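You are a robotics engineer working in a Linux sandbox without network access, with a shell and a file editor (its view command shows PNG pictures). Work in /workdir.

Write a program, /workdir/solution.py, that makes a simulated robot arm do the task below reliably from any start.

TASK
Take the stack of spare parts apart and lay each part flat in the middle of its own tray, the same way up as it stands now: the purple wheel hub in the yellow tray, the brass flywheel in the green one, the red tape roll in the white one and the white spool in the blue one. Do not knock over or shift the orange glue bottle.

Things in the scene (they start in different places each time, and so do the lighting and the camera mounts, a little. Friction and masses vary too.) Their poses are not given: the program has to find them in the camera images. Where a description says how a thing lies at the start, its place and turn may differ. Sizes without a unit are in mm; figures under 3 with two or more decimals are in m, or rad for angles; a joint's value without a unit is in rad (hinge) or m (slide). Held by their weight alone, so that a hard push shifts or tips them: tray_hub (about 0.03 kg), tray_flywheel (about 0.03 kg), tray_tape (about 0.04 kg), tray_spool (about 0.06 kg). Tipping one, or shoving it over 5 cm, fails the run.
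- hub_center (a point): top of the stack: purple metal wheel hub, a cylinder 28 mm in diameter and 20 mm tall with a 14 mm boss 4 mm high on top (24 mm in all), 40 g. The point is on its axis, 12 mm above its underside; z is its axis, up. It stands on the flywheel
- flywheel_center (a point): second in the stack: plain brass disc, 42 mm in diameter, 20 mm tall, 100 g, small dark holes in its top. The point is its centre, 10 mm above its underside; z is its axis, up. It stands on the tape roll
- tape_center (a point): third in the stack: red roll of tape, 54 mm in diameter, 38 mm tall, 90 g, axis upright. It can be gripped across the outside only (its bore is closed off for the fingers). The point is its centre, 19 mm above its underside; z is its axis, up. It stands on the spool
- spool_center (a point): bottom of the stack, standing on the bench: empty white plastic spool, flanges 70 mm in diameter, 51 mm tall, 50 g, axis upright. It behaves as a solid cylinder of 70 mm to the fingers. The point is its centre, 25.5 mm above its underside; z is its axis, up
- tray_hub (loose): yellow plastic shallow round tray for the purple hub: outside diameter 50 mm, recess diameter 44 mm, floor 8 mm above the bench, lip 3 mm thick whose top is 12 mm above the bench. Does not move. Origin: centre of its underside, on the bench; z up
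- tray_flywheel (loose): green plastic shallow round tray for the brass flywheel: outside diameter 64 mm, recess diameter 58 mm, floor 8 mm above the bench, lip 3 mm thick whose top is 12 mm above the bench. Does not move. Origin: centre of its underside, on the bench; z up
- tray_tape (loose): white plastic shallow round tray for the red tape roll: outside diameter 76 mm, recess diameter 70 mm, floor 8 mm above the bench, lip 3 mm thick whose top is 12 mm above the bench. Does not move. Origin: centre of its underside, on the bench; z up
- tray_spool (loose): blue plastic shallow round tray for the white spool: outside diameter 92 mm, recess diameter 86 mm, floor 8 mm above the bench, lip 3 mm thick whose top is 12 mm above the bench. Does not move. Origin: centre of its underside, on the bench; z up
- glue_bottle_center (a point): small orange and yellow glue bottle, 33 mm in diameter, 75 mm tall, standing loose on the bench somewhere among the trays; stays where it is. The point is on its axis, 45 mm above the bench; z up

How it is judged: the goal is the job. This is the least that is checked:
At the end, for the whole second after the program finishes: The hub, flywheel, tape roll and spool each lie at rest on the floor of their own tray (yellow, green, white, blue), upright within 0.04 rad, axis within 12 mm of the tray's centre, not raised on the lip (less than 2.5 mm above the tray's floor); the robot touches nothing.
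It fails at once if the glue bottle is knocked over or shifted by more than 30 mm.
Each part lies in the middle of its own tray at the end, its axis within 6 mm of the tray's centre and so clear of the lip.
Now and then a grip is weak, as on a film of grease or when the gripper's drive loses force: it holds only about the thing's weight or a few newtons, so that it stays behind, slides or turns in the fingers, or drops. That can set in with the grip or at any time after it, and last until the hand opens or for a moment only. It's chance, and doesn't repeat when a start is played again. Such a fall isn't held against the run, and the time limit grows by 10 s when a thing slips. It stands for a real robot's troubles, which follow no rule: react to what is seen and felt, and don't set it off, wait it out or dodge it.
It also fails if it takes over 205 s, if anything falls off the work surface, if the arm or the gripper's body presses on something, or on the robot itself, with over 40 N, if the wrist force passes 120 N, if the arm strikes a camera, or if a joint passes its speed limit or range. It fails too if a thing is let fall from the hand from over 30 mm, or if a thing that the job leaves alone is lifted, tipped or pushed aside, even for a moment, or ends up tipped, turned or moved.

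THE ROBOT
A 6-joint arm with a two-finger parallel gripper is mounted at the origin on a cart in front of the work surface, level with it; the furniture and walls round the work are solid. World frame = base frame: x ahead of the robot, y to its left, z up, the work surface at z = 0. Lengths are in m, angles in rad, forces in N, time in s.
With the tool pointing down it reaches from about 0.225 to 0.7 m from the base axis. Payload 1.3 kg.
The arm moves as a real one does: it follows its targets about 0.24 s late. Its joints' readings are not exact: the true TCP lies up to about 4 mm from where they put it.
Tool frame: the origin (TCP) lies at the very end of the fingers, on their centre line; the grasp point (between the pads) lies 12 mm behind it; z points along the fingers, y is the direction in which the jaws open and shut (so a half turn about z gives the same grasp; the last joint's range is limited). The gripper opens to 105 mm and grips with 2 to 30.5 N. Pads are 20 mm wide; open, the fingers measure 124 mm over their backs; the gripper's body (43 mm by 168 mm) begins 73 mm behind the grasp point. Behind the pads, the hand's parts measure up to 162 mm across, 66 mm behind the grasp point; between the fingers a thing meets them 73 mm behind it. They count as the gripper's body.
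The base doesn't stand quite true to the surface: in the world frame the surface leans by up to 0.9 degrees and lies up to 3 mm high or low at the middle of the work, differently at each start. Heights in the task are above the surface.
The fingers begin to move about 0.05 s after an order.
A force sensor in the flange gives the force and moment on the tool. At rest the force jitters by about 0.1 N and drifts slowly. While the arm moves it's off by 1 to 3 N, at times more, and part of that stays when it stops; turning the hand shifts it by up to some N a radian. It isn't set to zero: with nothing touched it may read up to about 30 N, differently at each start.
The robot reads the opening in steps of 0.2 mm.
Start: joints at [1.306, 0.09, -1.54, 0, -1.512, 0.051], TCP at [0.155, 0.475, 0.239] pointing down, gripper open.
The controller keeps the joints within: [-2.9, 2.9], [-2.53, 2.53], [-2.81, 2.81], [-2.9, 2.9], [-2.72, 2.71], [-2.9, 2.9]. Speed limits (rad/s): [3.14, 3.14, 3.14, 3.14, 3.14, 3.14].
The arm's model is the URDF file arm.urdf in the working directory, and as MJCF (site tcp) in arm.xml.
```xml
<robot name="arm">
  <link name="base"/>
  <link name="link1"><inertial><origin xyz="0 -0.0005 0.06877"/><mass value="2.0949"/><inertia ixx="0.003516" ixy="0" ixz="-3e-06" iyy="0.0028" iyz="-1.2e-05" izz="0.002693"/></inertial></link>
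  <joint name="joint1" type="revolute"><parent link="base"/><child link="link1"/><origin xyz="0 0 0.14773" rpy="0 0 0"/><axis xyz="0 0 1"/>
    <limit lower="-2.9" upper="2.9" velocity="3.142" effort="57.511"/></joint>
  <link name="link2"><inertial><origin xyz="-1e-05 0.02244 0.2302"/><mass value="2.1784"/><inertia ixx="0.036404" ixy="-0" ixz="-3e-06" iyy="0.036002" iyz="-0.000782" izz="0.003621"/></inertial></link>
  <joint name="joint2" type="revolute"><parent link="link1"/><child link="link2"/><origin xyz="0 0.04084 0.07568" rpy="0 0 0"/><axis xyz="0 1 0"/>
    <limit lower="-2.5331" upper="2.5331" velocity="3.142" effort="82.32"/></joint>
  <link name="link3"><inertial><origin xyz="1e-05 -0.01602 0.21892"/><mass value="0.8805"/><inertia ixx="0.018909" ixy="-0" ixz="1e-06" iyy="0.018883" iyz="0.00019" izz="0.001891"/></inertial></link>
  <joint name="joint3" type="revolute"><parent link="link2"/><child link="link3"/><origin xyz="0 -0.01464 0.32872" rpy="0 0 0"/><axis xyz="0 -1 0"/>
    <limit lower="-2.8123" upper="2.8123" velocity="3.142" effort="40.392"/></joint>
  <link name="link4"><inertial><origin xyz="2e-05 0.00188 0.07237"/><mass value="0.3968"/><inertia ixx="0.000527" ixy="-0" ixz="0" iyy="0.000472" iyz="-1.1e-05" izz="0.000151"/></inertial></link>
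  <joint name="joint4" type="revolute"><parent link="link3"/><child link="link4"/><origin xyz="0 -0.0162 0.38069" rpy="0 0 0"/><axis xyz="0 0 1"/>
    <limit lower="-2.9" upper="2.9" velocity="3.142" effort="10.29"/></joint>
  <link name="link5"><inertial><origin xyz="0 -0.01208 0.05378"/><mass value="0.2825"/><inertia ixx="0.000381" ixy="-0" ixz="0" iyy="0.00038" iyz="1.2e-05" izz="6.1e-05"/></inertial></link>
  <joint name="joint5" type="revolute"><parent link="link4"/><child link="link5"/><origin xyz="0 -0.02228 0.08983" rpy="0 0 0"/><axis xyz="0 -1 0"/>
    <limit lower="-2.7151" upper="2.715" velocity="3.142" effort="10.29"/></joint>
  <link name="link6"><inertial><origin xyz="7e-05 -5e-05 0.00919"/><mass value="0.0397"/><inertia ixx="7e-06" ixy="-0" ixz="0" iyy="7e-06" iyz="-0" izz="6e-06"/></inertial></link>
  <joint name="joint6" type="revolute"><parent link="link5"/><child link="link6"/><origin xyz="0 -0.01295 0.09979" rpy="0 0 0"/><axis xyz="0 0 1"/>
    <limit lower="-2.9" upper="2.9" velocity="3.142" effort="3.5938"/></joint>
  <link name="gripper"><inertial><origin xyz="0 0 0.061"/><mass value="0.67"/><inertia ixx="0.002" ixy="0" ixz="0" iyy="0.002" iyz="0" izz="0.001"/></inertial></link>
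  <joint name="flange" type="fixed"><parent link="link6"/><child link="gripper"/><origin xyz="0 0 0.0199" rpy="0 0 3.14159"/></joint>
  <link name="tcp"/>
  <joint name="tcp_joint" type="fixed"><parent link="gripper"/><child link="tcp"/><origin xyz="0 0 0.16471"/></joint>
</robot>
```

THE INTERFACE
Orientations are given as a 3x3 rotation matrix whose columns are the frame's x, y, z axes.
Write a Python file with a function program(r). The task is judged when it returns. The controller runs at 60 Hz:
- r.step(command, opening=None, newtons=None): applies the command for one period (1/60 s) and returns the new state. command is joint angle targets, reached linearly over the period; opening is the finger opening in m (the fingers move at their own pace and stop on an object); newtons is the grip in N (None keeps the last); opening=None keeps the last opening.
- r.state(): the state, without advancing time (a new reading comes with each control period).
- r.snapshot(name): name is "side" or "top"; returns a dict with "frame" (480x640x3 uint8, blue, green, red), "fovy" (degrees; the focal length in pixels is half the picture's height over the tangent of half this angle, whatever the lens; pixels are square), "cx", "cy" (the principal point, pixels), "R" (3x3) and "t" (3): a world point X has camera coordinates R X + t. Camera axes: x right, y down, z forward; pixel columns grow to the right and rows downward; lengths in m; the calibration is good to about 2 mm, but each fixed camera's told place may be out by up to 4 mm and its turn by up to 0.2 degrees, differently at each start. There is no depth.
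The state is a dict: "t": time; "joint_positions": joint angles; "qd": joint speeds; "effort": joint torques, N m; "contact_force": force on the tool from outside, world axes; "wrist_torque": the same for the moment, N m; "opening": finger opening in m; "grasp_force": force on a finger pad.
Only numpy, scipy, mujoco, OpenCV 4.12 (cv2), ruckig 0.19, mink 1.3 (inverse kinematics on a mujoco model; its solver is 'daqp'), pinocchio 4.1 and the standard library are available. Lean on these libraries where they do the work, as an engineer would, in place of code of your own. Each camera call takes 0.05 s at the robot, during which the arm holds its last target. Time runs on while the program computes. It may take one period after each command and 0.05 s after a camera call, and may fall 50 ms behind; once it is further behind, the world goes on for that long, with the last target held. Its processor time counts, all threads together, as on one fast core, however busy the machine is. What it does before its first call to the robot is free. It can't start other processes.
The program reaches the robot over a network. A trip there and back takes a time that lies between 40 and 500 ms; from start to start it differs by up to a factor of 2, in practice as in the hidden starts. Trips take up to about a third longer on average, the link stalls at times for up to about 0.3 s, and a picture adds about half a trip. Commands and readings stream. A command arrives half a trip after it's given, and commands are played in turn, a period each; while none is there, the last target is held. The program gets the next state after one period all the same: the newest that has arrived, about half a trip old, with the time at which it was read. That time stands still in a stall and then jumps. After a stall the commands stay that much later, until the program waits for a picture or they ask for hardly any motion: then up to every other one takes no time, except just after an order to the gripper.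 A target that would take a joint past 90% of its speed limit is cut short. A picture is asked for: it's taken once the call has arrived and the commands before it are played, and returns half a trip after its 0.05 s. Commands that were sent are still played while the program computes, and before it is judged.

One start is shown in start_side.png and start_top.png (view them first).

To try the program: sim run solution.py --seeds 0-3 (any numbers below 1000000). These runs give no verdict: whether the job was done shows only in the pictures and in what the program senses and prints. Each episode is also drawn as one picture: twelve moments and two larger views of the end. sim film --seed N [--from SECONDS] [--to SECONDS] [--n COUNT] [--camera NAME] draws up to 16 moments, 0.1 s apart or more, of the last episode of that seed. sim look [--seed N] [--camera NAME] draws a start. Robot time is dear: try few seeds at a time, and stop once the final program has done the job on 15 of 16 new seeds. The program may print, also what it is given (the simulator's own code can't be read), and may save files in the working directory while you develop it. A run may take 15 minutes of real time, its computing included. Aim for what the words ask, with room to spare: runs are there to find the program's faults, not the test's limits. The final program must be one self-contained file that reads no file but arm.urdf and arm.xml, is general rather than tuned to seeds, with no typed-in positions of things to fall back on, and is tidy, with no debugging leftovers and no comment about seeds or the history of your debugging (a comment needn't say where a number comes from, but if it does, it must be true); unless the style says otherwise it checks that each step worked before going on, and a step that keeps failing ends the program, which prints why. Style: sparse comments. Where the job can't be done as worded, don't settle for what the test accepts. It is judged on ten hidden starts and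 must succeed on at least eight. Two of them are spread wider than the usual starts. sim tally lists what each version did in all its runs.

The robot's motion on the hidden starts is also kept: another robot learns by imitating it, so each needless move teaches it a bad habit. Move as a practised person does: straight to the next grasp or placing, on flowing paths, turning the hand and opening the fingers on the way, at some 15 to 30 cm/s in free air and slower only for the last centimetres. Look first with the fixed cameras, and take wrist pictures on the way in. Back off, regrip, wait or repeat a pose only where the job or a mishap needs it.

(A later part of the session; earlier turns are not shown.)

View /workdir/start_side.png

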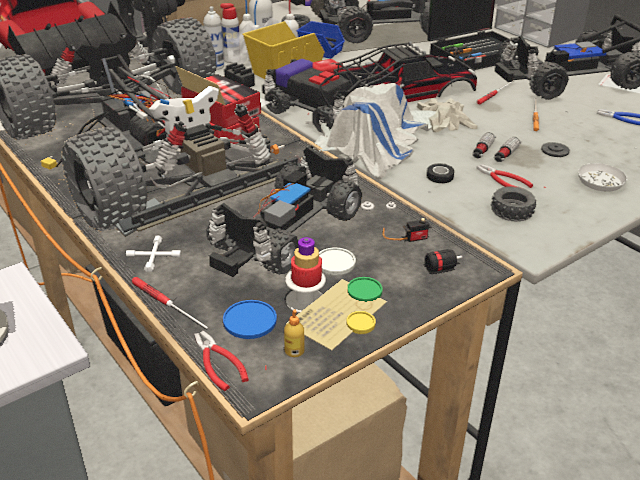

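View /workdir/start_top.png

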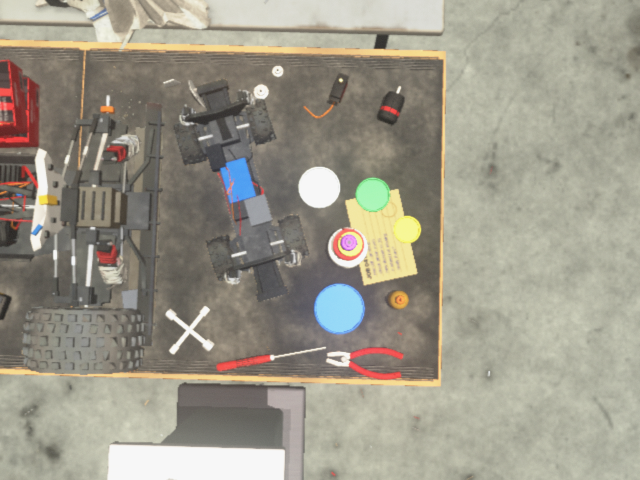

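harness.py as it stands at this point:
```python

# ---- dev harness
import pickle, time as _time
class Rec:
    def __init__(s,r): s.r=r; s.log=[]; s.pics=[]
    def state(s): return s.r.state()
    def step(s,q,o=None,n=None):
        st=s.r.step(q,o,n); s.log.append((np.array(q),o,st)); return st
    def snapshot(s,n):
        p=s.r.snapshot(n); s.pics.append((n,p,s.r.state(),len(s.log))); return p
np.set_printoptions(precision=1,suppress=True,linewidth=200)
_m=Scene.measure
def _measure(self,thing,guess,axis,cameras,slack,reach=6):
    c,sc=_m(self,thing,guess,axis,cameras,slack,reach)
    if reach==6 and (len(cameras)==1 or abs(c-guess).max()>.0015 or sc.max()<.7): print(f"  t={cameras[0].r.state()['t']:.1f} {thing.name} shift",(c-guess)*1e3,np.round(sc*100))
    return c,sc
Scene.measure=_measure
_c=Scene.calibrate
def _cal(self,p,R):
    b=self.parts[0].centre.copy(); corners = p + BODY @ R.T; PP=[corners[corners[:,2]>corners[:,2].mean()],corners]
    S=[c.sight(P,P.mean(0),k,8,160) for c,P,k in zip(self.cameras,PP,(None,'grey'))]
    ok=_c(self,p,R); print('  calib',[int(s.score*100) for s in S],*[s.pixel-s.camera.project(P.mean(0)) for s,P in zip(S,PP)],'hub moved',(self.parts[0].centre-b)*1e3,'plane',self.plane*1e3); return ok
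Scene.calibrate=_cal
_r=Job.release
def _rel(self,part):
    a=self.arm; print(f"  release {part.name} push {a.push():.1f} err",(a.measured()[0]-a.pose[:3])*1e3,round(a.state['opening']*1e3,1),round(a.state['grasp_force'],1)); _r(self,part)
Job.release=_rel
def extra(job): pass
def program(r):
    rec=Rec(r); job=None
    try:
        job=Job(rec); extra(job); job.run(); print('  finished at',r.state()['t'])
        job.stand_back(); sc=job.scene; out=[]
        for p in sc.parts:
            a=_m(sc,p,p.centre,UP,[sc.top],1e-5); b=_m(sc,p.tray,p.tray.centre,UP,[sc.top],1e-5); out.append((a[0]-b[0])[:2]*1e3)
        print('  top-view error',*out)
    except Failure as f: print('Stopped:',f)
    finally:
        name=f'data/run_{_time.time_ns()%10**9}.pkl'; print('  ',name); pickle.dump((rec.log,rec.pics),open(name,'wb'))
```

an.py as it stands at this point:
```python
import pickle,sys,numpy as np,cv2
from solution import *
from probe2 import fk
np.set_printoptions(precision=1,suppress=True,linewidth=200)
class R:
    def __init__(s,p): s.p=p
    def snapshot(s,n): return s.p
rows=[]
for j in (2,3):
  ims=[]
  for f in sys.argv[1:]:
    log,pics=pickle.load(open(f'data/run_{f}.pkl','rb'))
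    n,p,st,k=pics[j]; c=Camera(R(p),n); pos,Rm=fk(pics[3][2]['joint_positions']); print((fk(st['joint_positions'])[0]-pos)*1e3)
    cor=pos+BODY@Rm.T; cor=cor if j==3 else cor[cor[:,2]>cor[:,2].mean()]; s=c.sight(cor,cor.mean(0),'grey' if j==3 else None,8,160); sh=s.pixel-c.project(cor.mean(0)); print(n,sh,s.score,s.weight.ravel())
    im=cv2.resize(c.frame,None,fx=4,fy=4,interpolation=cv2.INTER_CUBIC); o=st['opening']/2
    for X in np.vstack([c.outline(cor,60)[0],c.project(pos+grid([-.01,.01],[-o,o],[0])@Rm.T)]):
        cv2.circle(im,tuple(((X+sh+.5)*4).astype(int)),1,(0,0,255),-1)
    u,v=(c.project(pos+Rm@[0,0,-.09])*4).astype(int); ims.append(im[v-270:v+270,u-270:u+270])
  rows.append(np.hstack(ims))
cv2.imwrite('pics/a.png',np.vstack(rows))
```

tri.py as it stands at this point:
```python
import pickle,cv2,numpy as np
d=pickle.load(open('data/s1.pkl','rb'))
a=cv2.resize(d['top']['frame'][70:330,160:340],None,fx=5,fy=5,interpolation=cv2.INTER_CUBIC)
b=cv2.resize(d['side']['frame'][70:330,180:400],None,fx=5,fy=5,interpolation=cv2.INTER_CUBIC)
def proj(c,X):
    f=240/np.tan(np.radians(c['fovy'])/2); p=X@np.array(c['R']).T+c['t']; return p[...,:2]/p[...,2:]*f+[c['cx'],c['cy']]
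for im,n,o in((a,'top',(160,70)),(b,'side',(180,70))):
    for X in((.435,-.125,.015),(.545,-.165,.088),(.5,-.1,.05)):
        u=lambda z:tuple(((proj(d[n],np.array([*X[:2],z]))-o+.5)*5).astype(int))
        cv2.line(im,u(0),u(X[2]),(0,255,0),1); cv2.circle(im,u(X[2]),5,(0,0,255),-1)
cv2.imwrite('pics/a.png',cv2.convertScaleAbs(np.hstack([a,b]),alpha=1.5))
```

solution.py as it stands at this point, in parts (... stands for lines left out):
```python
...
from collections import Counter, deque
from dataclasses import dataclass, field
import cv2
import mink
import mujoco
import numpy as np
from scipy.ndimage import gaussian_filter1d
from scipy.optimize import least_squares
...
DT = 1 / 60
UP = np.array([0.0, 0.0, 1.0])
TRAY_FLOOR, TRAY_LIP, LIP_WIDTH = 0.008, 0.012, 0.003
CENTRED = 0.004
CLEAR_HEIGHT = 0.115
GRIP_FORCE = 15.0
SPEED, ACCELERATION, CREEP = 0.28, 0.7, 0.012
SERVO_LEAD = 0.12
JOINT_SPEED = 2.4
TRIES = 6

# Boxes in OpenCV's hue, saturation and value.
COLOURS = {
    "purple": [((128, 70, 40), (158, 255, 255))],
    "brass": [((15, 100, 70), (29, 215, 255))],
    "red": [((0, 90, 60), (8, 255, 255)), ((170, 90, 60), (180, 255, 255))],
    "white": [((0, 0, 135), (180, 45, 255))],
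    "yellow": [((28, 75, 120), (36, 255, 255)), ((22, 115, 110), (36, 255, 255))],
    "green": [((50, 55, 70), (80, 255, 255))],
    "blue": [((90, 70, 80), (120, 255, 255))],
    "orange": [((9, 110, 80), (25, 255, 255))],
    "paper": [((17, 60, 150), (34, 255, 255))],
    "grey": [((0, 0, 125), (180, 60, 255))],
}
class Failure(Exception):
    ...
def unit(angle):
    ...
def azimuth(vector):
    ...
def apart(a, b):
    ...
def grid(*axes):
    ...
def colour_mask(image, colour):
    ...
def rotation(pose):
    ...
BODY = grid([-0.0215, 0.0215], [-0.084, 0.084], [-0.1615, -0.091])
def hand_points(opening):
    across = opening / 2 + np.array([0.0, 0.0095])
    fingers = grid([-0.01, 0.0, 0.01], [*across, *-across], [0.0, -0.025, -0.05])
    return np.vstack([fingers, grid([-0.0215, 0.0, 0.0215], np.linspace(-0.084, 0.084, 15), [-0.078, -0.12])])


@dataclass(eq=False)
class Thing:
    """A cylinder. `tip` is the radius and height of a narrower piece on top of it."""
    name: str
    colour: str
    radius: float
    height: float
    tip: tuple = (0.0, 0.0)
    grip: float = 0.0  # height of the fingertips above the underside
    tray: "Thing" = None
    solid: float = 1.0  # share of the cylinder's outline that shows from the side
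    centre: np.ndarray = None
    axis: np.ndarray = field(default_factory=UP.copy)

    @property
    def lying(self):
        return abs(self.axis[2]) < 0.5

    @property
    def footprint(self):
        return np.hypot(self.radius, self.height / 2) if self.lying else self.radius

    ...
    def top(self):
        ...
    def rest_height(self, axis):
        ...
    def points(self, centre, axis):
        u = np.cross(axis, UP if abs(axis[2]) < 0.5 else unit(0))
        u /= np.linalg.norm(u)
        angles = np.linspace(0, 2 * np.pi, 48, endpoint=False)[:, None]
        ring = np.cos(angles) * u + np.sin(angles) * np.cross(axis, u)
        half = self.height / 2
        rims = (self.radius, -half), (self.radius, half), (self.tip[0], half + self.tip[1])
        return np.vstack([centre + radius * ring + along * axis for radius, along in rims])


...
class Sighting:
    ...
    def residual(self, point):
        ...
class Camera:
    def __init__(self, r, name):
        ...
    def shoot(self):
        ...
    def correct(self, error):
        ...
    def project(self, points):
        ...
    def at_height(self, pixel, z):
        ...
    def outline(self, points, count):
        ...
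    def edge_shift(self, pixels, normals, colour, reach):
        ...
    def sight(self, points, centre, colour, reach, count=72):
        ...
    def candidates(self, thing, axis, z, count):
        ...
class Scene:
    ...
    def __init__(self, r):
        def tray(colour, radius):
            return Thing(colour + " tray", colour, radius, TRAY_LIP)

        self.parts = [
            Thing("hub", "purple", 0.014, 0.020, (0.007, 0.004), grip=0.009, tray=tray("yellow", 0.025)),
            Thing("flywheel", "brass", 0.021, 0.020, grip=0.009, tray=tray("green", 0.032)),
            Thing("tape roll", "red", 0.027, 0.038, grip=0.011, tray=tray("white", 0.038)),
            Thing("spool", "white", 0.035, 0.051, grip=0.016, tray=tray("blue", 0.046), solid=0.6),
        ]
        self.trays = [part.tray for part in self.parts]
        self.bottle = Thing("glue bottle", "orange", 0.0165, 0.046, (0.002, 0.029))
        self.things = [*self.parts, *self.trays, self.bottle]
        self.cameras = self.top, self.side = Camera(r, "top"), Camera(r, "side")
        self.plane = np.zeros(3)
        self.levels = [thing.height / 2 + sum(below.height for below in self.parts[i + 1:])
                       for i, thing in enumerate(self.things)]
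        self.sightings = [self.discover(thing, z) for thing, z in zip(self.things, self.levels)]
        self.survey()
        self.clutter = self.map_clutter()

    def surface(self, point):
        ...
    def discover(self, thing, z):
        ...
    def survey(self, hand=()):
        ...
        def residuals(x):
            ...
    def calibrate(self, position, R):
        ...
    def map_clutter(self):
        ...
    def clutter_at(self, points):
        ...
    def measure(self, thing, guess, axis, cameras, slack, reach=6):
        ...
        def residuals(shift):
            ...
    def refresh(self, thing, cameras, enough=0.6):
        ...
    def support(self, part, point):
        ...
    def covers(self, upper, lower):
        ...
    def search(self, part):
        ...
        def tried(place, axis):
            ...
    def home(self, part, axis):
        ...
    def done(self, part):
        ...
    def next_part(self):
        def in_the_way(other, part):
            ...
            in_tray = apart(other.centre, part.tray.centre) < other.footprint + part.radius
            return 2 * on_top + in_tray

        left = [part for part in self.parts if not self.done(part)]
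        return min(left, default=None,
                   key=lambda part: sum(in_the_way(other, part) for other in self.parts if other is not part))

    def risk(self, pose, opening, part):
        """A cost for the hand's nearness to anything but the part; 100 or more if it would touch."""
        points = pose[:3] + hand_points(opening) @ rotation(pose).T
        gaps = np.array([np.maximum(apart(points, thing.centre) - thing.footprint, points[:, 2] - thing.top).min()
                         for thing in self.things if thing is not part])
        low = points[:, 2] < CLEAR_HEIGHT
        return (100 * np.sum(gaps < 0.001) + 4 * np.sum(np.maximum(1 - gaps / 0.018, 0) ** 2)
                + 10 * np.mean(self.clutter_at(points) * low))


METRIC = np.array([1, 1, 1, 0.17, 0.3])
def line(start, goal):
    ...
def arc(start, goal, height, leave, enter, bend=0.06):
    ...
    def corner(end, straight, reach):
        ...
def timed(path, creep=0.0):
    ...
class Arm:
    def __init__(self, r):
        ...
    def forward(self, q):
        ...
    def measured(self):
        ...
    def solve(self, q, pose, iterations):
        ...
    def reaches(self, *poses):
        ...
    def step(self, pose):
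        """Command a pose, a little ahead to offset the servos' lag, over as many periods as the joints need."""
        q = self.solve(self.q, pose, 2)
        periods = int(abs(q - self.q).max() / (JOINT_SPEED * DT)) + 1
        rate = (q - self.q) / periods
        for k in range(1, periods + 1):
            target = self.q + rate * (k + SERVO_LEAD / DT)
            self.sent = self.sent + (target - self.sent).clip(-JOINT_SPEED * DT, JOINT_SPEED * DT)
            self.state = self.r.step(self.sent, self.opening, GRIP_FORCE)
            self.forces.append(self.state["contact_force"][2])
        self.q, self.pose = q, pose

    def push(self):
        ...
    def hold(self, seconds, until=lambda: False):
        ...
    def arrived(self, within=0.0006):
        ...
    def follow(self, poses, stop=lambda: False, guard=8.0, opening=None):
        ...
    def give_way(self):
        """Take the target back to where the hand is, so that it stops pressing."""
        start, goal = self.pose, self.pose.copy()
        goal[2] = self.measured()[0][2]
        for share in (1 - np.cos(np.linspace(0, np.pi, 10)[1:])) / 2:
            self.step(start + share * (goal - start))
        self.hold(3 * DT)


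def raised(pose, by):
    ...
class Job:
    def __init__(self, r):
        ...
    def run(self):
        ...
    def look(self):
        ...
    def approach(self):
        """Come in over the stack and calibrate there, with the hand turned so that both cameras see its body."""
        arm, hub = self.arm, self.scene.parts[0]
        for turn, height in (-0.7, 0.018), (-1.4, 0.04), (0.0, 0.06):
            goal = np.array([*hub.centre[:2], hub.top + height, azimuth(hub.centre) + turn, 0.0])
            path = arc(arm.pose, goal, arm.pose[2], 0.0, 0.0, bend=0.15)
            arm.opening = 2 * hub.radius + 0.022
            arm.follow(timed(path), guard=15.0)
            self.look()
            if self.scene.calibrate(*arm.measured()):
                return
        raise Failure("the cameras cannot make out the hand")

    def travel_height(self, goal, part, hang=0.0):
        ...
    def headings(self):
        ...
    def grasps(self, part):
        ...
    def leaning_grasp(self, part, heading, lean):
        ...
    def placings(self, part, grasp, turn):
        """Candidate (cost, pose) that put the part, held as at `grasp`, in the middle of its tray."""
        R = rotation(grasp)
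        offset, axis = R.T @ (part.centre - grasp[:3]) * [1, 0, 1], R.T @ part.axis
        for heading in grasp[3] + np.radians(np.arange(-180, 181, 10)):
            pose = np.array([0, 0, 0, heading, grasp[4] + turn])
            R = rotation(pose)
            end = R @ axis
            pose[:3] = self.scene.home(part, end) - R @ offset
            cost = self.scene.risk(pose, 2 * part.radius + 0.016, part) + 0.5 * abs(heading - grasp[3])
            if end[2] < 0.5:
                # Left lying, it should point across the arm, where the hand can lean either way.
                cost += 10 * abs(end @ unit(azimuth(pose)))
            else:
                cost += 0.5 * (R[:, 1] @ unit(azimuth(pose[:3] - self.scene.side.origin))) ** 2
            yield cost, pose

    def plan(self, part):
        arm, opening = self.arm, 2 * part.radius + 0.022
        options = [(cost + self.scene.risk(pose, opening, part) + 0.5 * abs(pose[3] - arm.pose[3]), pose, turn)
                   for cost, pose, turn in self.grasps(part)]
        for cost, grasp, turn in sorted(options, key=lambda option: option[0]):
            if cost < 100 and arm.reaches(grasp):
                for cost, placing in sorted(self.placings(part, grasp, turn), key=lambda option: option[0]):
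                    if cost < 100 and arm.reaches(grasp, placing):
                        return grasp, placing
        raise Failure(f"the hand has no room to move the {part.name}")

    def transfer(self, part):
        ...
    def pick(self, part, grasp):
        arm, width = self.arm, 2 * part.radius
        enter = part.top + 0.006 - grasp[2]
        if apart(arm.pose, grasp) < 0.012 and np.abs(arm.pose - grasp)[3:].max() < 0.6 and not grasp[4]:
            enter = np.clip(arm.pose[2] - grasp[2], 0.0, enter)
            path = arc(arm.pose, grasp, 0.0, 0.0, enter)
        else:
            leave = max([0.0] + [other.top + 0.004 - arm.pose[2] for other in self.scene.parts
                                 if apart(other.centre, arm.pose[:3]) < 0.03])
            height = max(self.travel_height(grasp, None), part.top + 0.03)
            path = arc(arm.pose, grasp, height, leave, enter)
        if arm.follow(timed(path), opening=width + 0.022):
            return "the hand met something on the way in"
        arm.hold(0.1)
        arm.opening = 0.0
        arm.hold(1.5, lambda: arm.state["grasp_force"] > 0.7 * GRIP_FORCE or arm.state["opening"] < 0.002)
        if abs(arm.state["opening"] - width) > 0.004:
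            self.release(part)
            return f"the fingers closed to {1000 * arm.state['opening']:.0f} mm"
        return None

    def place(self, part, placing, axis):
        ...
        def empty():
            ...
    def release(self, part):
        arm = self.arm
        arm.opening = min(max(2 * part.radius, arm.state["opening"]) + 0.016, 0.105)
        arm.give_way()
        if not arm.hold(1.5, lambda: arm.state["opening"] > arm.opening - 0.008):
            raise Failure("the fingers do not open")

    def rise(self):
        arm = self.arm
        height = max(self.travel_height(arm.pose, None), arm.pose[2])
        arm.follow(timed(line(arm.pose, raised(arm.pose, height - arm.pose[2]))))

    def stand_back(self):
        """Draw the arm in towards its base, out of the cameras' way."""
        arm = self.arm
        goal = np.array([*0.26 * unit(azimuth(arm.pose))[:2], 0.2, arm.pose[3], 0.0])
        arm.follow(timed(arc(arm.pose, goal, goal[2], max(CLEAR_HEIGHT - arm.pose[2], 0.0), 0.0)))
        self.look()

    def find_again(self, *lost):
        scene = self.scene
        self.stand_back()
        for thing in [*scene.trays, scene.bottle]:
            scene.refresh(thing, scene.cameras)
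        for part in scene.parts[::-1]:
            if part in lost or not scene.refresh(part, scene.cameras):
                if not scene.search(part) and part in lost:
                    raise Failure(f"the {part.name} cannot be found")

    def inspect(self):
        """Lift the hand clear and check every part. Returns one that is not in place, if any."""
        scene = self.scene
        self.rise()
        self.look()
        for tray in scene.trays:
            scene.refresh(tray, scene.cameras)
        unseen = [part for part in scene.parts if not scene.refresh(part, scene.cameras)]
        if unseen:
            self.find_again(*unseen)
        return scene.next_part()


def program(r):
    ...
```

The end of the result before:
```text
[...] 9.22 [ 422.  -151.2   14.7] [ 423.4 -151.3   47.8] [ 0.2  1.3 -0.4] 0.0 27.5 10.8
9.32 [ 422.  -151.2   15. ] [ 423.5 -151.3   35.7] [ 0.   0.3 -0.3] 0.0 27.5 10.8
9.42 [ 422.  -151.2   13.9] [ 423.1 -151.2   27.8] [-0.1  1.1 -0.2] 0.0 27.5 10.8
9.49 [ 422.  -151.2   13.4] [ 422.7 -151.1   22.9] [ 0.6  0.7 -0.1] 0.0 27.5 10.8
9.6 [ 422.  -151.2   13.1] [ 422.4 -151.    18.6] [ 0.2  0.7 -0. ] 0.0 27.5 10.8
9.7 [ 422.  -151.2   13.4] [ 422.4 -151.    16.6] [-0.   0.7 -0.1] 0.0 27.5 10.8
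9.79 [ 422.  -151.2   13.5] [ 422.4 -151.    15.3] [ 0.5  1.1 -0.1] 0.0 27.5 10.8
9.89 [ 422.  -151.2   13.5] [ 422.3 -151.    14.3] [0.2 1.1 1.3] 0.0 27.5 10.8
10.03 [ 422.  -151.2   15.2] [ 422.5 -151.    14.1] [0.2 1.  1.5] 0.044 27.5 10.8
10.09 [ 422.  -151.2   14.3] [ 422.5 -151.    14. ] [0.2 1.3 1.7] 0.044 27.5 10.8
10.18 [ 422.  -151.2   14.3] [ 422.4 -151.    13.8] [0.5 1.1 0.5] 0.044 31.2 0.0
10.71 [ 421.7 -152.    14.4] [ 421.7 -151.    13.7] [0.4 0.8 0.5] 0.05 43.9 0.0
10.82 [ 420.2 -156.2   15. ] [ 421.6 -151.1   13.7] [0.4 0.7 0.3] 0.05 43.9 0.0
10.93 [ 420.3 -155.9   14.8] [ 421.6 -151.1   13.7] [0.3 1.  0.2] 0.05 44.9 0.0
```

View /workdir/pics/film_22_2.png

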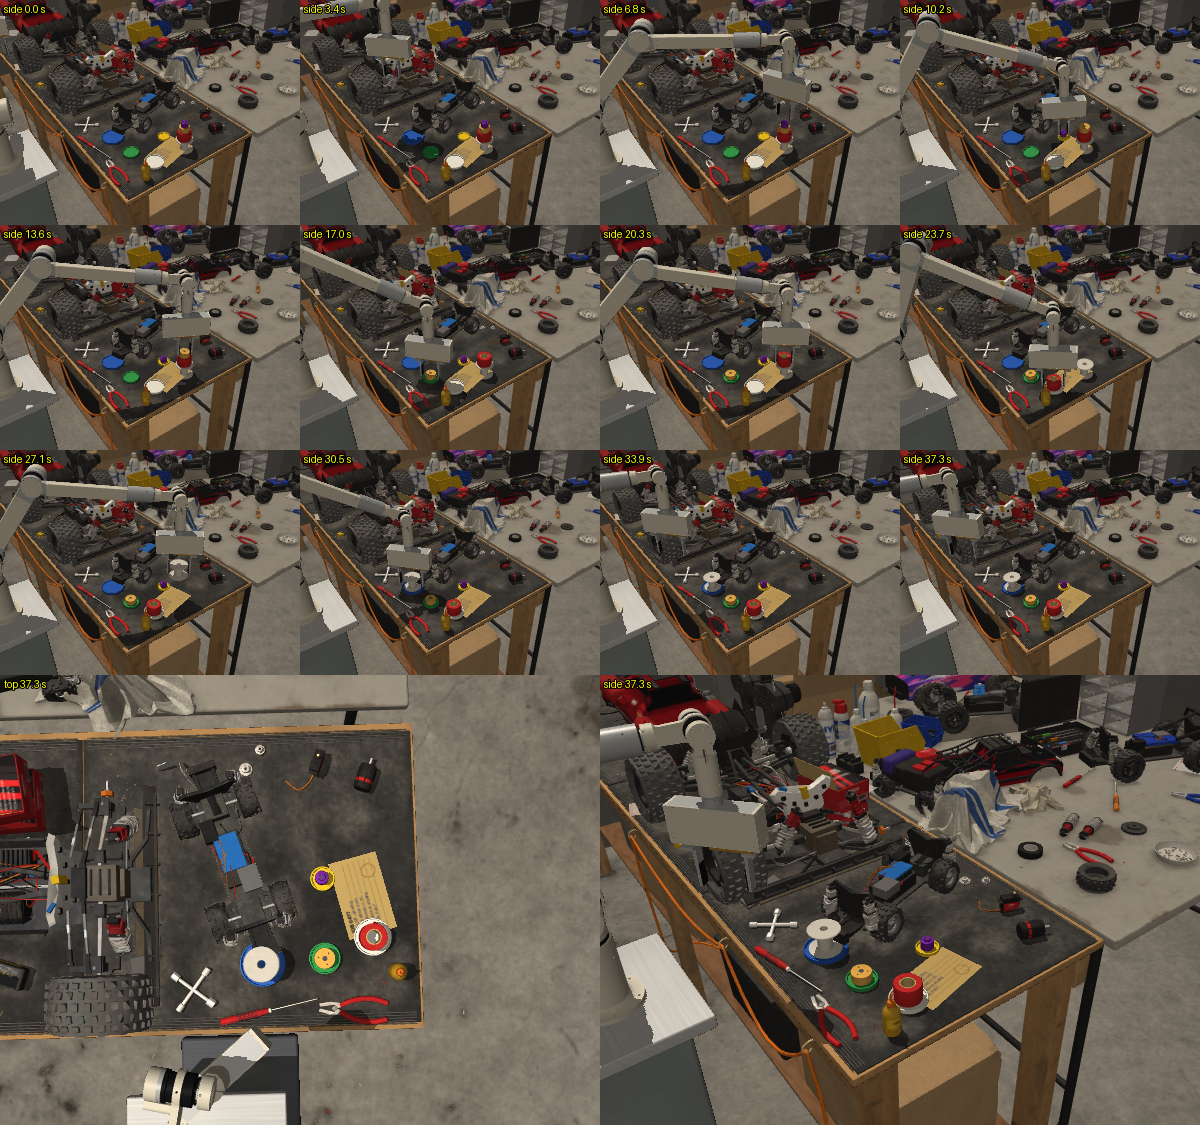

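```bash
cd /workdir; cat > ed.py <<'E'
class Ed:
    def __init__(s,f): s.f=f; s.s=open(f).read()
    def rep(s,a,b):
        assert s.s.count(a)==1,(s.s.count(a),a); s.s=s.s.replace(a,b)
    def between(s,a,b,new):
        i=s.s.index(a); j=s.s.index(b,i); s.s=s.s[:i]+new+s.s[j:]
    def save(s): open(s.f,'w').write(s.s)
E
python - <<'E'
from ed import Ed
e=Ed('solution.py')
e.rep('''    @property
    def footprint(self):''','''    @property
    def opening(self):
        return 2 * self.radius + 0.022

    @property
    def footprint(self):''')
e.rep("arm.opening = 2 * hub.radius + 0.022","arm.opening = hub.opening")
e.rep("self.scene.risk(pose, 2 * part.radius + 0.016, part)","self.scene.risk(pose, part)")
e.rep("arm, opening = self.arm, 2 * part.radius + 0.022","arm = self.arm")
e.rep("self.scene.risk(pose, opening, part)","self.scene.risk(pose, part)")
e.rep("def risk(self, pose, opening, part)","def risk(self, pose, part)")
e.rep("hand_points(opening) @","hand_points(part.opening) @")
e.rep("opening=width + 0.022","opening=part.opening")
e.rep("arm, width = self.arm, 2 * part.radius","arm = self.arm")
e.between('''        arm.hold(1.5, lambda: arm.state["grasp_force"] > 0.7''','    def rise(self)','''        if not arm.hold(1.3, lambda: self.holds(part) and arm.state["grasp_force"] > 1.0):
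            width = arm.state["opening"]
            self.release(part)
            return f"the fingers closed to {1000 * width:.0f} mm"
        return None

    def holds(self, part):
        return abs(self.arm.state["opening"] - 2 * part.radius) < 0.003

    def place(self, part, placing, axis):
        arm, scene = self.arm, self.scene
        pressed = raised(placing, -0.0015)

        def empty():
            return arm.state["opening"] < 0.003

        def gap():
            return arm.measured()[0][2] - pressed[2]

        hang = placing[2] - scene.home(part, axis)[2] + part.rest_height(axis) + 0.015 * bool(placing[4])
        height = max(self.travel_height(placing, part, hang), arm.pose[2] + 0.025)
        if apart(arm.pose, placing) < 0.02 and not placing[4] and not arm.pose[4]:
            height = max(arm.pose[2], placing[2]) + 0.015
        if not arm.follow(timed(arc(arm.pose, pressed, height, 0.008, 0.012), creep=0.004), stop=empty):
            arm.hold(1.2, lambda: empty() or gap() < 0.001 or arm.push() > (1.5 if gap() < 0.004 else 5.0))
        if empty():
            return "it slipped out of the fingers"
        if gap() > part.height:
            raise Failure(f"the way down to the {part.tray.name} is blocked")
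        doubtful = gap() > 0.005 or not self.holds(part)
        if doubtful:
            arm.give_way()
            arm.hold(0.3)
        self.release(part)
        part.centre, part.axis = scene.home(part, axis), axis
        if placing[4] or part.lying:
            return "checking how it came to rest"
        scene.side.shoot()
        centre, (score,) = scene.measure(part, part.centre, axis, [scene.side], 0.0003)
        # A part that is hidden from here is checked at the end, unless its landing felt wrong.
        if apart(centre, part.centre) > 0.005 if score > 0.85 else doubtful:
            return "it may not be in the middle of its tray"
        if following := scene.next_part():
            scene.refresh(following, [scene.side], 0.85)
        return None

    def release(self, part):
        arm = self.arm
        arm.opening = part.opening
        arm.give_way()
        if not arm.hold(1.5, lambda: arm.state["opening"] > 2 * part.radius + 0.004):
            raise Failure("the fingers do not open")

''')
e.rep("goal[2] = self.measured()[0][2]","goal[2] = self.measured()[0][2] + 0.0005")
e.rep('''        for thing in [*scene.trays, scene.bottle]:
            scene.refresh(thing, scene.cameras)
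''','''        for thing in [*scene.trays, scene.bottle]:
            scene.refresh(thing, [scene.top])
''')
e.between('''        for tray in scene.trays:
            scene.refresh(tray''','''        return scene.next_part()
''','''        for tray in scene.trays:
            scene.refresh(tray, [scene.top], 0.8)
        seen = [scene.refresh(part, scene.cameras) for part in scene.parts]
        if not all(seen) or scene.next_part():
            self.find_again()
''')
e.rep("for part in scene.parts[::-1]:\n            if part in lost or not scene.refresh(part, scene.cameras):\n                if not scene.search(part) and part in lost:",
"for part in scene.parts[::-1]:\n            if part is lost or not scene.refresh(part, scene.cameras):\n                if not scene.search(part):")
e.rep("def find_again(self, *lost)","def find_again(self, lost=None)")
e.rep('self.state = self.r.step(self.sent, self.opening, GRIP_FORCE)','self.state = self.r.step(self.sent, self.opening, 30 if self.opening==0 and 0<self.state["grasp_force"]<11 or getattr(self,"hard",0) and self.opening==0 else GRIP_FORCE); self.hard=self.opening==0 and (getattr(self,"hard",0) or 0<self.state["grasp_force"]<11)')
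e.save()
h=Ed('harness.py')
h.rep("def extra","""_t=Job.transfer
def _tr(self,part):
    L=self.arm.r.log; k=len(L); out=_t(self,part)
    g=[(s['t'],s['grasp_force'],s['opening']) for q,o,s in L[k:] if o==0]
    i=next((i for i,x in enumerate(g) if x[1]>0),None)
    if i is not None and (out or min(x[1] for x in g[i+3:] or [(0,0)])<13): print('  WEAK',part.name,f'{g[i][0]:.1f}',[(round(x[1]),round(x[2]*1e3)) for x in g[i::9]])
    return out
Job.transfer=_tr
_s=Scene.search
def _se(self,part):
    t=_time.process_time(); ok=_s(self,part); print('  search',part.name,ok,part.centre*1e3,part.axis*100,'above',round((part.centre[2]-self.surface(part.centre))*1e3,1),_m(self,part,part.centre,part.axis,self.cameras,.004)[1]*100,round(_time.process_time()-t,2)); return ok
Scene.search=_se
def extra""")
h.rep("(len(cameras)==1 or abs","(abs")
h.save()
E
cat solution.py harness.py > dev.py; time sim run dev.py --seeds 4-11
```

```text
seed 4: ran (34.98 s, 0.46 s of it while the program computed)
  peaks (forces smoothed over 0.04 s; joint_speed as a share of its limit): {'wrist_N': 1.87, 'joint_speed': 0.29}
  printed:
      calib [68, 68] [-0.2  0. ] [0.  0.1] hub moved [ 2.  -2.5  3.9] plane [ 4.2 -6.5  1.2]
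      release hub push 0.2 err [ 0.2 -0.   0.9] 27.5 8.7
      t=11.3 hub shift [-1.9 -1.  -0. ] [96.]
      WEAK hub 7.7 [(15, 28), (15, 28), (15, 28), (15, 28), (15, 28), (15, 28), (15, 28), (15, 28), (15, 28), (15, 28), (15, 28), (9, 28), (9, 28), (9, 28), (9, 28), (9, 28), (9, 28), (9, 28), (9, 28), (9, 28), (9, 28)]
      release flywheel push 0.6 err [ 0.2 -0.1  0.9] 40.4 15.0
      release tape roll push 0.7 err [ 0.1 -0.1  1. ] 53.8 15.0
      release spool push -0.5 err [ 0.2 -0.1  1. ] 69.4 30.0
      t=28.9 spool shift [-2.5 -0.9 -0. ] [100.]
      t=30.8 blue tray shift [ 0.3  0.5 -0. ] [29.]
      t=30.8 spool shift [-2.4 -0.8 -0. ] [ 35. 100.]
    Done. Off centre: hub 1.3 mm, flywheel 0.8 mm, tape roll 0.9 mm, spool 2.5 mm
      finished at 30.7917
      top-view error [-0.8 -0.1] [-0.7 -0.3] [-1.   0.8] [-2.1 -0.6]
       data/run_864085851.pkl
seed 5: ran (38.18 s, 0.38 s of it while the program computed)
  peaks (forces smoothed over 0.04 s; joint_speed as a share of its limit): {'wrist_N': 3.38, 'joint_speed': 0.35}
  printed:
      calib [75, 74] [ 0.2 -0.1] [-0.2 -0. ] hub moved [ 1.7 -0.5 -0.3] plane [-0.8  4.9  8.5]
      release hub push -0.1 err [ 0.1 -0.1  0.9] 27.5 15.0
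      t=11.5 hub shift [-1.3 -1.8 -0. ] [89.]
      release flywheel push 2.1 err [ 0.3 -0.1  1. ] 39.9 30.0
      release tape roll push 0.1 err [ 0.1 -0.   1. ] 53.6 30.0
      release spool push 1.8 err [-0.1 -0.6  1. ] 69.7 15.0
      t=33.0 blue tray shift [-0.1 -0.4  0. ] [11.]
    Done. Off centre: hub 0.8 mm, flywheel 0.6 mm, tape roll 1.0 mm, spool 0.6 mm
      finished at 33.0083
      top-view error [-0.2  1.3] [-0.4  0. ] [-0.7  0.8] [ 0.  -0.1]
       data/run_513598259.pkl
seed 6: ran (37.68 s, 0.67 s of it while the program computed)
  peaks (forces smoothed over 0.04 s; joint_speed as a share of its limit): {'wrist_N': 7.24, 'joint_speed': 0.33}
  printed:
      calib [64, 63] [ 0.1 -0.2] [-0.1  0. ] hub moved [-2.2 -2.8  2.5] plane [ 3.3 -7.4 13.7]
      release hub push -0.0 err [ 0.2 -0.1  0.9] 27.5 15.0
      t=11.6 hub shift [-1.  -3.5 -0. ] [90.]
      release flywheel push 2.1 err [ 0.2 -0.5  3. ] 39.9 30.0
      t=17.9 flywheel shift [2.8 0.9 0. ] [97.]
      t=17.9 tape roll shift [-0.1 -0.7 -0. ] [28.]
      release tape roll push 1.9 err [ 0.5 -0.1  1.9] 53.8 15.0
      t=23.8 spool shift [-0.8 -1.7 -0. ] [88.]
      release spool push 0.4 err [ 0.1 -0.1  1. ] 69.7 15.0
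      t=32.4 blue tray shift [-0.1 -0.2  0. ] [42.]
      t=32.4 hub shift [-0.1 -1.8 -0.2] [62. 76.]
      t=32.4 flywheel shift [1.6 0.2 0.2] [100. 100.]
    Done. Off centre: hub 1.8 mm, flywheel 1.5 mm, tape roll 0.6 mm, spool 0.8 mm
      finished at 32.425
      top-view error [ 0.1 -1. ] [ 1.8 -0.5] [0.5 0.4] [1.4 1.1]
       data/run_313690018.pkl
seed 7: ran (38.05 s, 0.91 s of it while the program computed)
  peaks (forces smoothed over 0.04 s; joint_speed as a share of its limit): {'wrist_N': 9.93, 'joint_speed': 0.37}
  printed:
      calib [70, 74] [-0.1  0. ] [-0.  0.] hub moved [ 0.9 -2.4  1.2] plane [0.1 4.7 8.4]
      release hub push 2.0 err [ 0.4 -0.3  2. ] 27.5 15.0
      t=11.4 hub shift [-1.1 -2.2 -0. ] [92.]
      release flywheel push 2.9 err [ 0.3 -0.2  1.5] 40.2 15.0
      release tape roll push 1.6 err [ 0.2 -0.2  2.2] 53.8 15.0
      release spool push -0.6 err [ 1.9 -0.6 -0.5] 69.4 30.0
      WEAK spool 25.2 [(16, 70), (15, 70), (15, 70), (15, 70), (15, 70), (15, 70), (15, 70), (15, 70), (15, 70), (15, 70), (15, 70), (15, 70), (15, 70), (15, 70), (15, 70), (15, 70), (15, 70), (15, 70), (15, 70), (6, 70), (15, 70), (30, 69), (30, 69), (30, 69)]
      t=31.8 blue tray shift [-0.3 -0.  -0. ] [50.]
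      t=31.8 tape roll shift [ 1.1  1.6 -0.1] [100. 100.]
    Done. Off centre: hub 0.8 mm, flywheel 0.6 mm, tape roll 2.0 mm, spool 0.4 mm
      finished at 31.825
      top-view error [0.5 0.9] [ 0.4 -0.5] [0.2 2.3] [ 1.  -0.7]
       data/run_247947719.pkl
seed 8: ran (37.15 s, 0.58 s of it while the program computed)
  peaks (forces smoothed over 0.04 s; joint_speed as a share of its limit): {'wrist_N': 4.35, 'joint_speed': 0.34}
  printed:
      calib [75, 54] [ 0.3 -0.2] [-0.2  0.1] hub moved [-1.4  0.1  2.6] plane [ 0.3 -6.9 -1.6]
      release hub push 0.1 err [ 0.2 -0.1  1. ] 27.5 15.0
      release flywheel push 1.6 err [ 0.1 -0.4  1. ] 40.4 15.0
      t=17.0 tape roll shift [-0.8 -0.9 -0. ] [62.]
      release tape roll push 1.8 err [ 0.1 -0.4  1.3] 53.8 15.0
      t=23.0 spool shift [-0.7 -2.3 -0. ] [39.]
      release spool push 1.9 err [ 0.3 -0.2  1.7] 69.4 30.0
      t=31.6 green tray shift [ 0.1 -0.1  0. ] [44.]
      t=31.6 blue tray shift [ 0.4 -0.5  0. ] [24.]
    Done. Off centre: hub 0.6 mm, flywheel 0.3 mm, tape roll 1.8 mm, spool 1.6 mm
      finished at 31.5667
      top-view error [0.2 0.8] [0.2 0.3] [0.3 1.9] [-0.6  0.1]
       data/run_620867074.pkl
seed 9: ran (35.15 s, 0.5 s of it while the program computed)
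  peaks (forces smoothed over 0.04 s; joint_speed as a share of its limit): {'wrist_N': 5.07, 'joint_speed': 0.3}
  printed:
      calib [70, 69] [-0.3  0. ] [0.1 0.1] hub moved [-2.1 -4.5  3.1] plane [ 1.3 -1.  -3.5]
      release hub push -0.0 err [ 0.2 -0.   0.9] 27.5 15.0
      t=11.0 hub shift [-3.3 -2.7 -0. ] [100.]
      release flywheel push 2.1 err [ 0.3 -0.1  1.3] 40.2 15.0
      release tape roll push -0.2 err [ 0.1 -0.1  1. ] 53.6 30.0
      t=23.0 tape roll shift [-1.9 -0.4 -0. ] [100.]
      release spool push 2.0 err [ 0.3 -0.2  1.7] 69.7 15.0
      t=30.7 blue tray shift [-1.1  0.1  0. ] [4.]
      t=30.7 flywheel shift [ 0.9  1.6 -0.2] [100. 100.]
    Done. Off centre: hub 1.5 mm, flywheel 1.8 mm, tape roll 1.5 mm, spool 0.5 mm
      finished at 30.6583
      top-view error [-0.6  0.2] [1.1 2. ] [-0.6  2. ] [-0.4  0.6]
       data/run_574037024.pkl
seed 10: ran (35.78 s, 0.57 s of it while the program computed)
  peaks (forces smoothed over 0.04 s; joint_speed as a share of its limit): {'wrist_N': 5.53, 'joint_speed': 0.3}
  printed:
      calib [68, 71] [-0.1 -0.1] [-0.1  0. ] hub moved [-0.5 -5.3  1.8] plane [  1.8 -10.1   4.6]
      release hub push 1.9 err [ 0.3 -0.2  1.6] 27.5 15.0
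      release flywheel push 2.2 err [ 0.5 -0.1  1.7] 40.2 15.0
      release tape roll push 1.9 err [ 0.3 -0.3  1.8] 53.6 30.0
      release spool push 1.7 err [ 0.3 -0.1  1.3] 69.4 30.0
      t=31.2 blue tray shift [ 0.2  0.1 -0. ] [17.]
      t=31.2 hub shift [ 0.1  1.5 -0.2] [83. 93.]
      t=31.2 tape roll shift [-0.6  1.5 -0.1] [100. 100.]
    Done. Off centre: hub 1.9 mm, flywheel 0.7 mm, tape roll 1.8 mm, spool 1.5 mm
      finished at 31.1583
      top-view error [-0.8  2.4] [0.6 0.7] [-0.4  2. ] [-0.6  1.3]
       data/run_818467383.pkl
seed 11: ran (34.01 s, 0.41 s of it while the program computed)
  peaks (forces smoothed over 0.04 s; joint_speed as a share of its limit): {'wrist_N': 4.58, 'joint_speed': 0.3}
  printed:
      calib [75, 65] [-0.  0.] [-0.1 -0.1] hub moved [ 2.  -2.7 -1.1] plane [-1.1  6.4 -4.8]
      release hub push 2.1 err [ 0.1 -0.4  1.3] 27.5 15.0
      release flywheel push 1.6 err [0.3 0.1 1. ] 40.2 15.0
      t=16.2 flywheel shift [-1.6 -1.4 -0. ] [88.]
      release tape roll push 2.1 err [ 0.4 -0.1  1.6] 53.8 15.0
      t=22.0 spool shift [-2.3 -0.2 -0. ] [88.]
      release spool push 1.5 err [ 0.2 -0.2  1.2] 69.7 15.0
      t=29.6 green tray shift [ 0.  -0.1 -0. ] [67.]
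      t=29.6 blue tray shift [-0.  -0.2  0. ] [24.]
    Done. Off centre: hub 0.7 mm, flywheel 0.5 mm, tape roll 0.3 mm, spool 1.0 mm
      finished at 29.5833
      top-view error [0.5 0. ] [-0.5  0.4] [0.1 0.3] [1.6 1.5]
       data/run_885771779.pkl
seed 4 drawn, picture: /workdir/pics/film_30_4.png
seed 5 drawn, picture: /workdir/pics/film_30_5.png
seed 6 drawn, picture: /workdir/pics/film_30_6.png
seed 7 drawn, picture: /workdir/pics/film_30_7.png
seed 8 drawn, picture: /workdir/pics/film_30_8.png
seed 9 drawn, picture: /workdir/pics/film_30_9.png
seed 10 drawn, picture: /workdir/pics/film_30_10.png
seed 11 drawn, picture: /workdir/pics/film_30_11.png
8 run

real	2m24.899s
user	0m0.029s
sys	0m0.020s
```

```bash
cd /workdir; python - <<'E'
from ed import Ed
e=Ed('solution.py')
e.between('self.state = self.r.step(self.sent','\n            self.forces.append','self.state = self.r.step(self.sent, self.opening, GRIP_FORCE)')
e.save()
E
cat > an2.py <<'E'
import pickle,sys,numpy as np,cv2
from solution import *
class R:
    def __init__(s,p): s.p=iter(p)
    def snapshot(s,n): return next(s.p)[1]
rows=[]
for f in sys.argv[1:]:
    log,pics=pickle.load(open(f'data/run_{f}.pkl','rb')); sc=Scene(R(pics)); sc.top.frame=pics[-2][1]['frame']; sc.side.frame=pics[-1][1]['frame']
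    row=[]
    for p in sc.parts:
        c,_=sc.measure(p,sc.home(p,UP),UP,[sc.top],1e-5)
        for cam in sc.cameras:
            u,v=np.rint(cam.project(c)).astype(int); h=int(p.radius*600+12); k=260/(2*h)
            im=cv2.resize(cam.frame[v-h:v+h,u-h:u+h],(260,260),interpolation=cv2.INTER_CUBIC)
            for X in cam.outline(p.points(c,UP),30)[0]: cv2.circle(im,tuple(((X-[u-h,v-h]+.5)*k).astype(int)),1,(255,255,0),-1)
            row.append(im)
    rows.append(np.hstack(row))
cv2.imwrite('pics/a.png',np.vstack(rows))
E
python an2.py 574037024 247947719 313690018 864085851 513598259
```

View /workdir/pics/a.png

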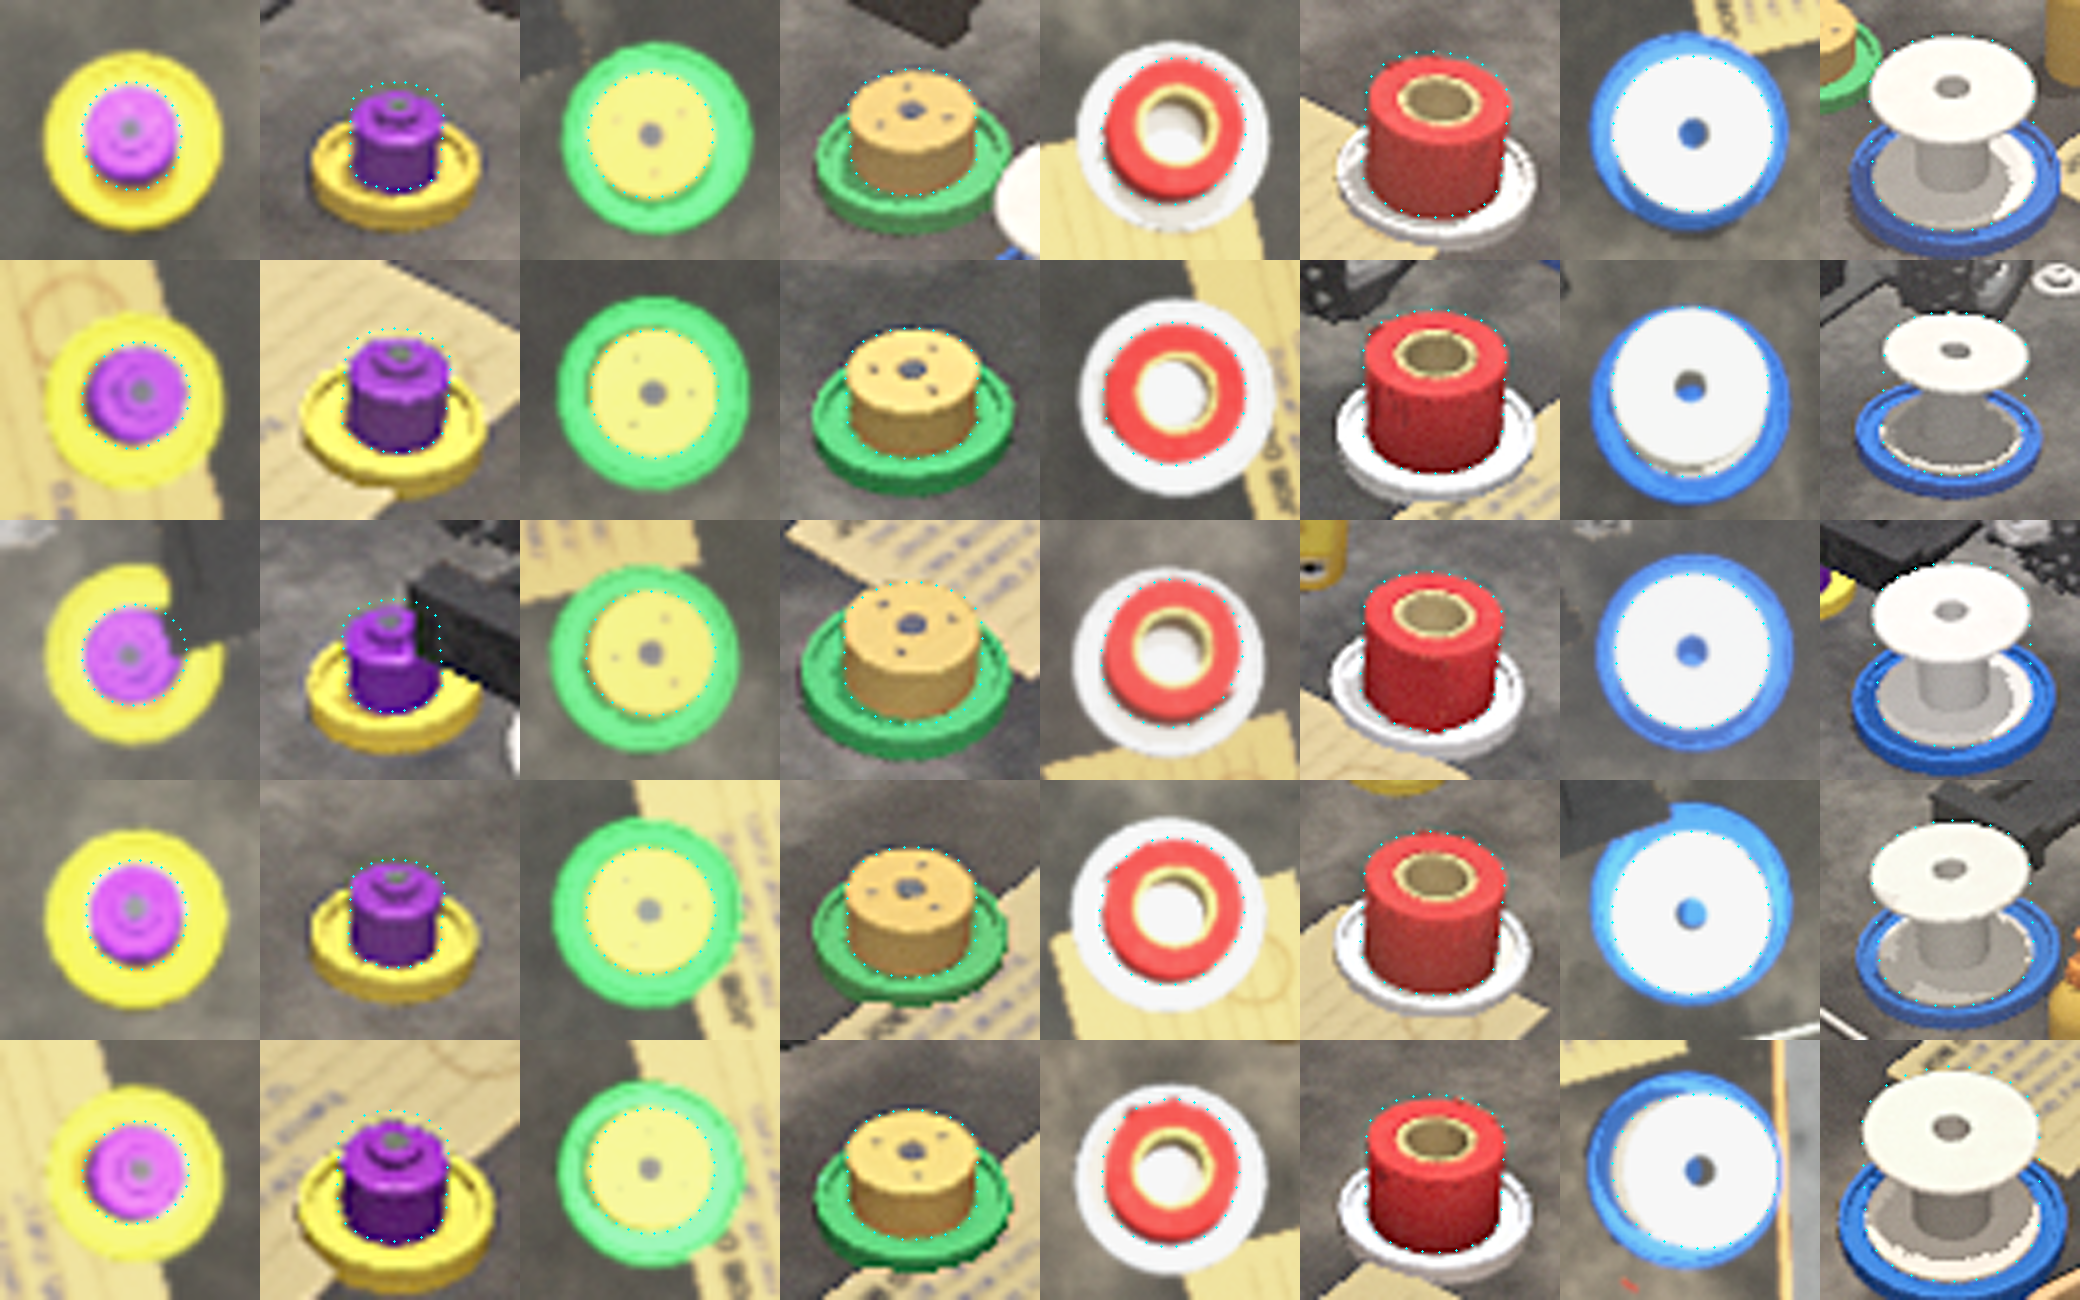

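```bash
cd /workdir; python - <<'E'
from ed import Ed
e=Ed('solution.py')
e.rep("    grip: float = 0.0","    bevel: float = 0.0  # how much lower the rounded top edge looks\n    grip: float = 0.0")
e.rep("(self.radius, half), (self.tip","(self.radius, half - self.bevel), (self.tip")
e.rep("(0.007, 0.004), grip","(0.007, 0.004), bevel=0.0025, grip")
e.rep('"brass": [((15, 100, 70), (29, 215, 255))]','"brass": [((15, 100, 70), (29, 215, 255)), ((27, 80, 230), (32, 170, 255))]')
e.save()
E
cat > inject.py <<'E'

_rng=np.random.default_rng()
_step=Rec.step
def _st(s,q,o=None,n=None):
    if getattr(s,'drop',None) is not None and o==0:
        s.drop-=1
        if -14<s.drop<=0: o=s.w
        if s.drop<=-14: s.drop=None
    return _step(s,q,o,n)
Rec.step=_st
_pl=Job.place
_done=set()
def _place(self,part,placing,axis):
    if part not in _done:
        _done.add(part); self.arm.r.drop=int(_rng.integers(15,75)); self.arm.r.w=2*part.radius+.006; print('  INJECT',part.name,self.arm.r.drop)
    return _pl(self,part,placing,axis)
Job.place=_place
E
cat solution.py harness.py inject.py > dev.py; time sim run dev.py --seeds 12-13
```

```text
seed 12: ran (28.41 s, 0.52 s of it while the program computed)
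  peaks (forces smoothed over 0.04 s; joint_speed as a share of its limit): {'wrist_N': 7.06, 'joint_speed': 0.31}
  printed:
      calib [72, 65] [-0.1 -0. ] [-0.1  0.1] hub moved [ 1.5 -4.1  2.9] plane [ 2.5 10.6 -8.8]
      INJECT hub 60
      WEAK hub 7.5 [(14, 28), (15, 28), (15, 28), (15, 28), (15, 28), (15, 28), (15, 28), (0, 28), (0, 34), (0, 25), (0, 2), (0, 0), (0, 0)]
    hub: it slipped out of the fingers
      t=12.9 yellow tray shift [-1.7  2.4  0. ] [94.]
      search hub True [381.8 -68.5   9.6] [  0.   0. 100.] above 10.4 [88.9 98.6] 0.08
      release hub push 2.3 err [ 0.4 -0.1  1.8] 27.5 15.0
      INJECT flywheel 38
      WEAK flywheel 21.4 [(0, 41), (15, 40), (15, 40), (15, 40), (15, 40), (0, 46), (0, 48), (0, 29), (0, 2), (0, 0), (0, 0)]
    flywheel: it slipped out of the fingers
      t=26.9 green tray shift [ 2.5  6.  -0. ] [99.]
      search flywheel False [ 477.7 -275.1  101. ] [  0.   0. 100.] above 99.0 [18.1 19.4] 0.14
    Stopped: the flywheel cannot be found
       data/run_151952399.pkl
seed 13: ran (16.1 s, 0.28 s of it while the program computed)
  peaks (forces smoothed over 0.04 s; joint_speed as a share of its limit): {'wrist_N': 1.34, 'joint_speed': 0.3}
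  printed:
      calib [71, 57] [-0.2  0.1] [0.1 0.1] hub moved [-0.6 -2.1  2.2] plane [  1.6 -10.6   7. ]
      INJECT hub 55
      WEAK hub 8.3 [(14, 28), (15, 28), (15, 28), (15, 28), (15, 28), (15, 28), (15, 28), (15, 28), (0, 33), (0, 25), (0, 4), (0, 0), (0, 0)]
    hub: it slipped out of the fingers
      t=14.6 yellow tray shift [ 0.2 -2.3  0. ] [100.]
      t=14.6 spool shift [0.  0.  0.2] [61. 67.]
      search hub False [ 566.7 -362.   119.8] [  0.   0. 100.] above 119.0 [0. 0.] 0.05
    Stopped: the hub cannot be found
       data/run_680341680.pkl
seed 12 drawn, picture: /workdir/pics/film_32_12.png
seed 13 drawn, picture: /workdir/pics/film_32_13.png
2 run

real	0m51.300s
user	0m0.040s
sys	0m0.008s
```

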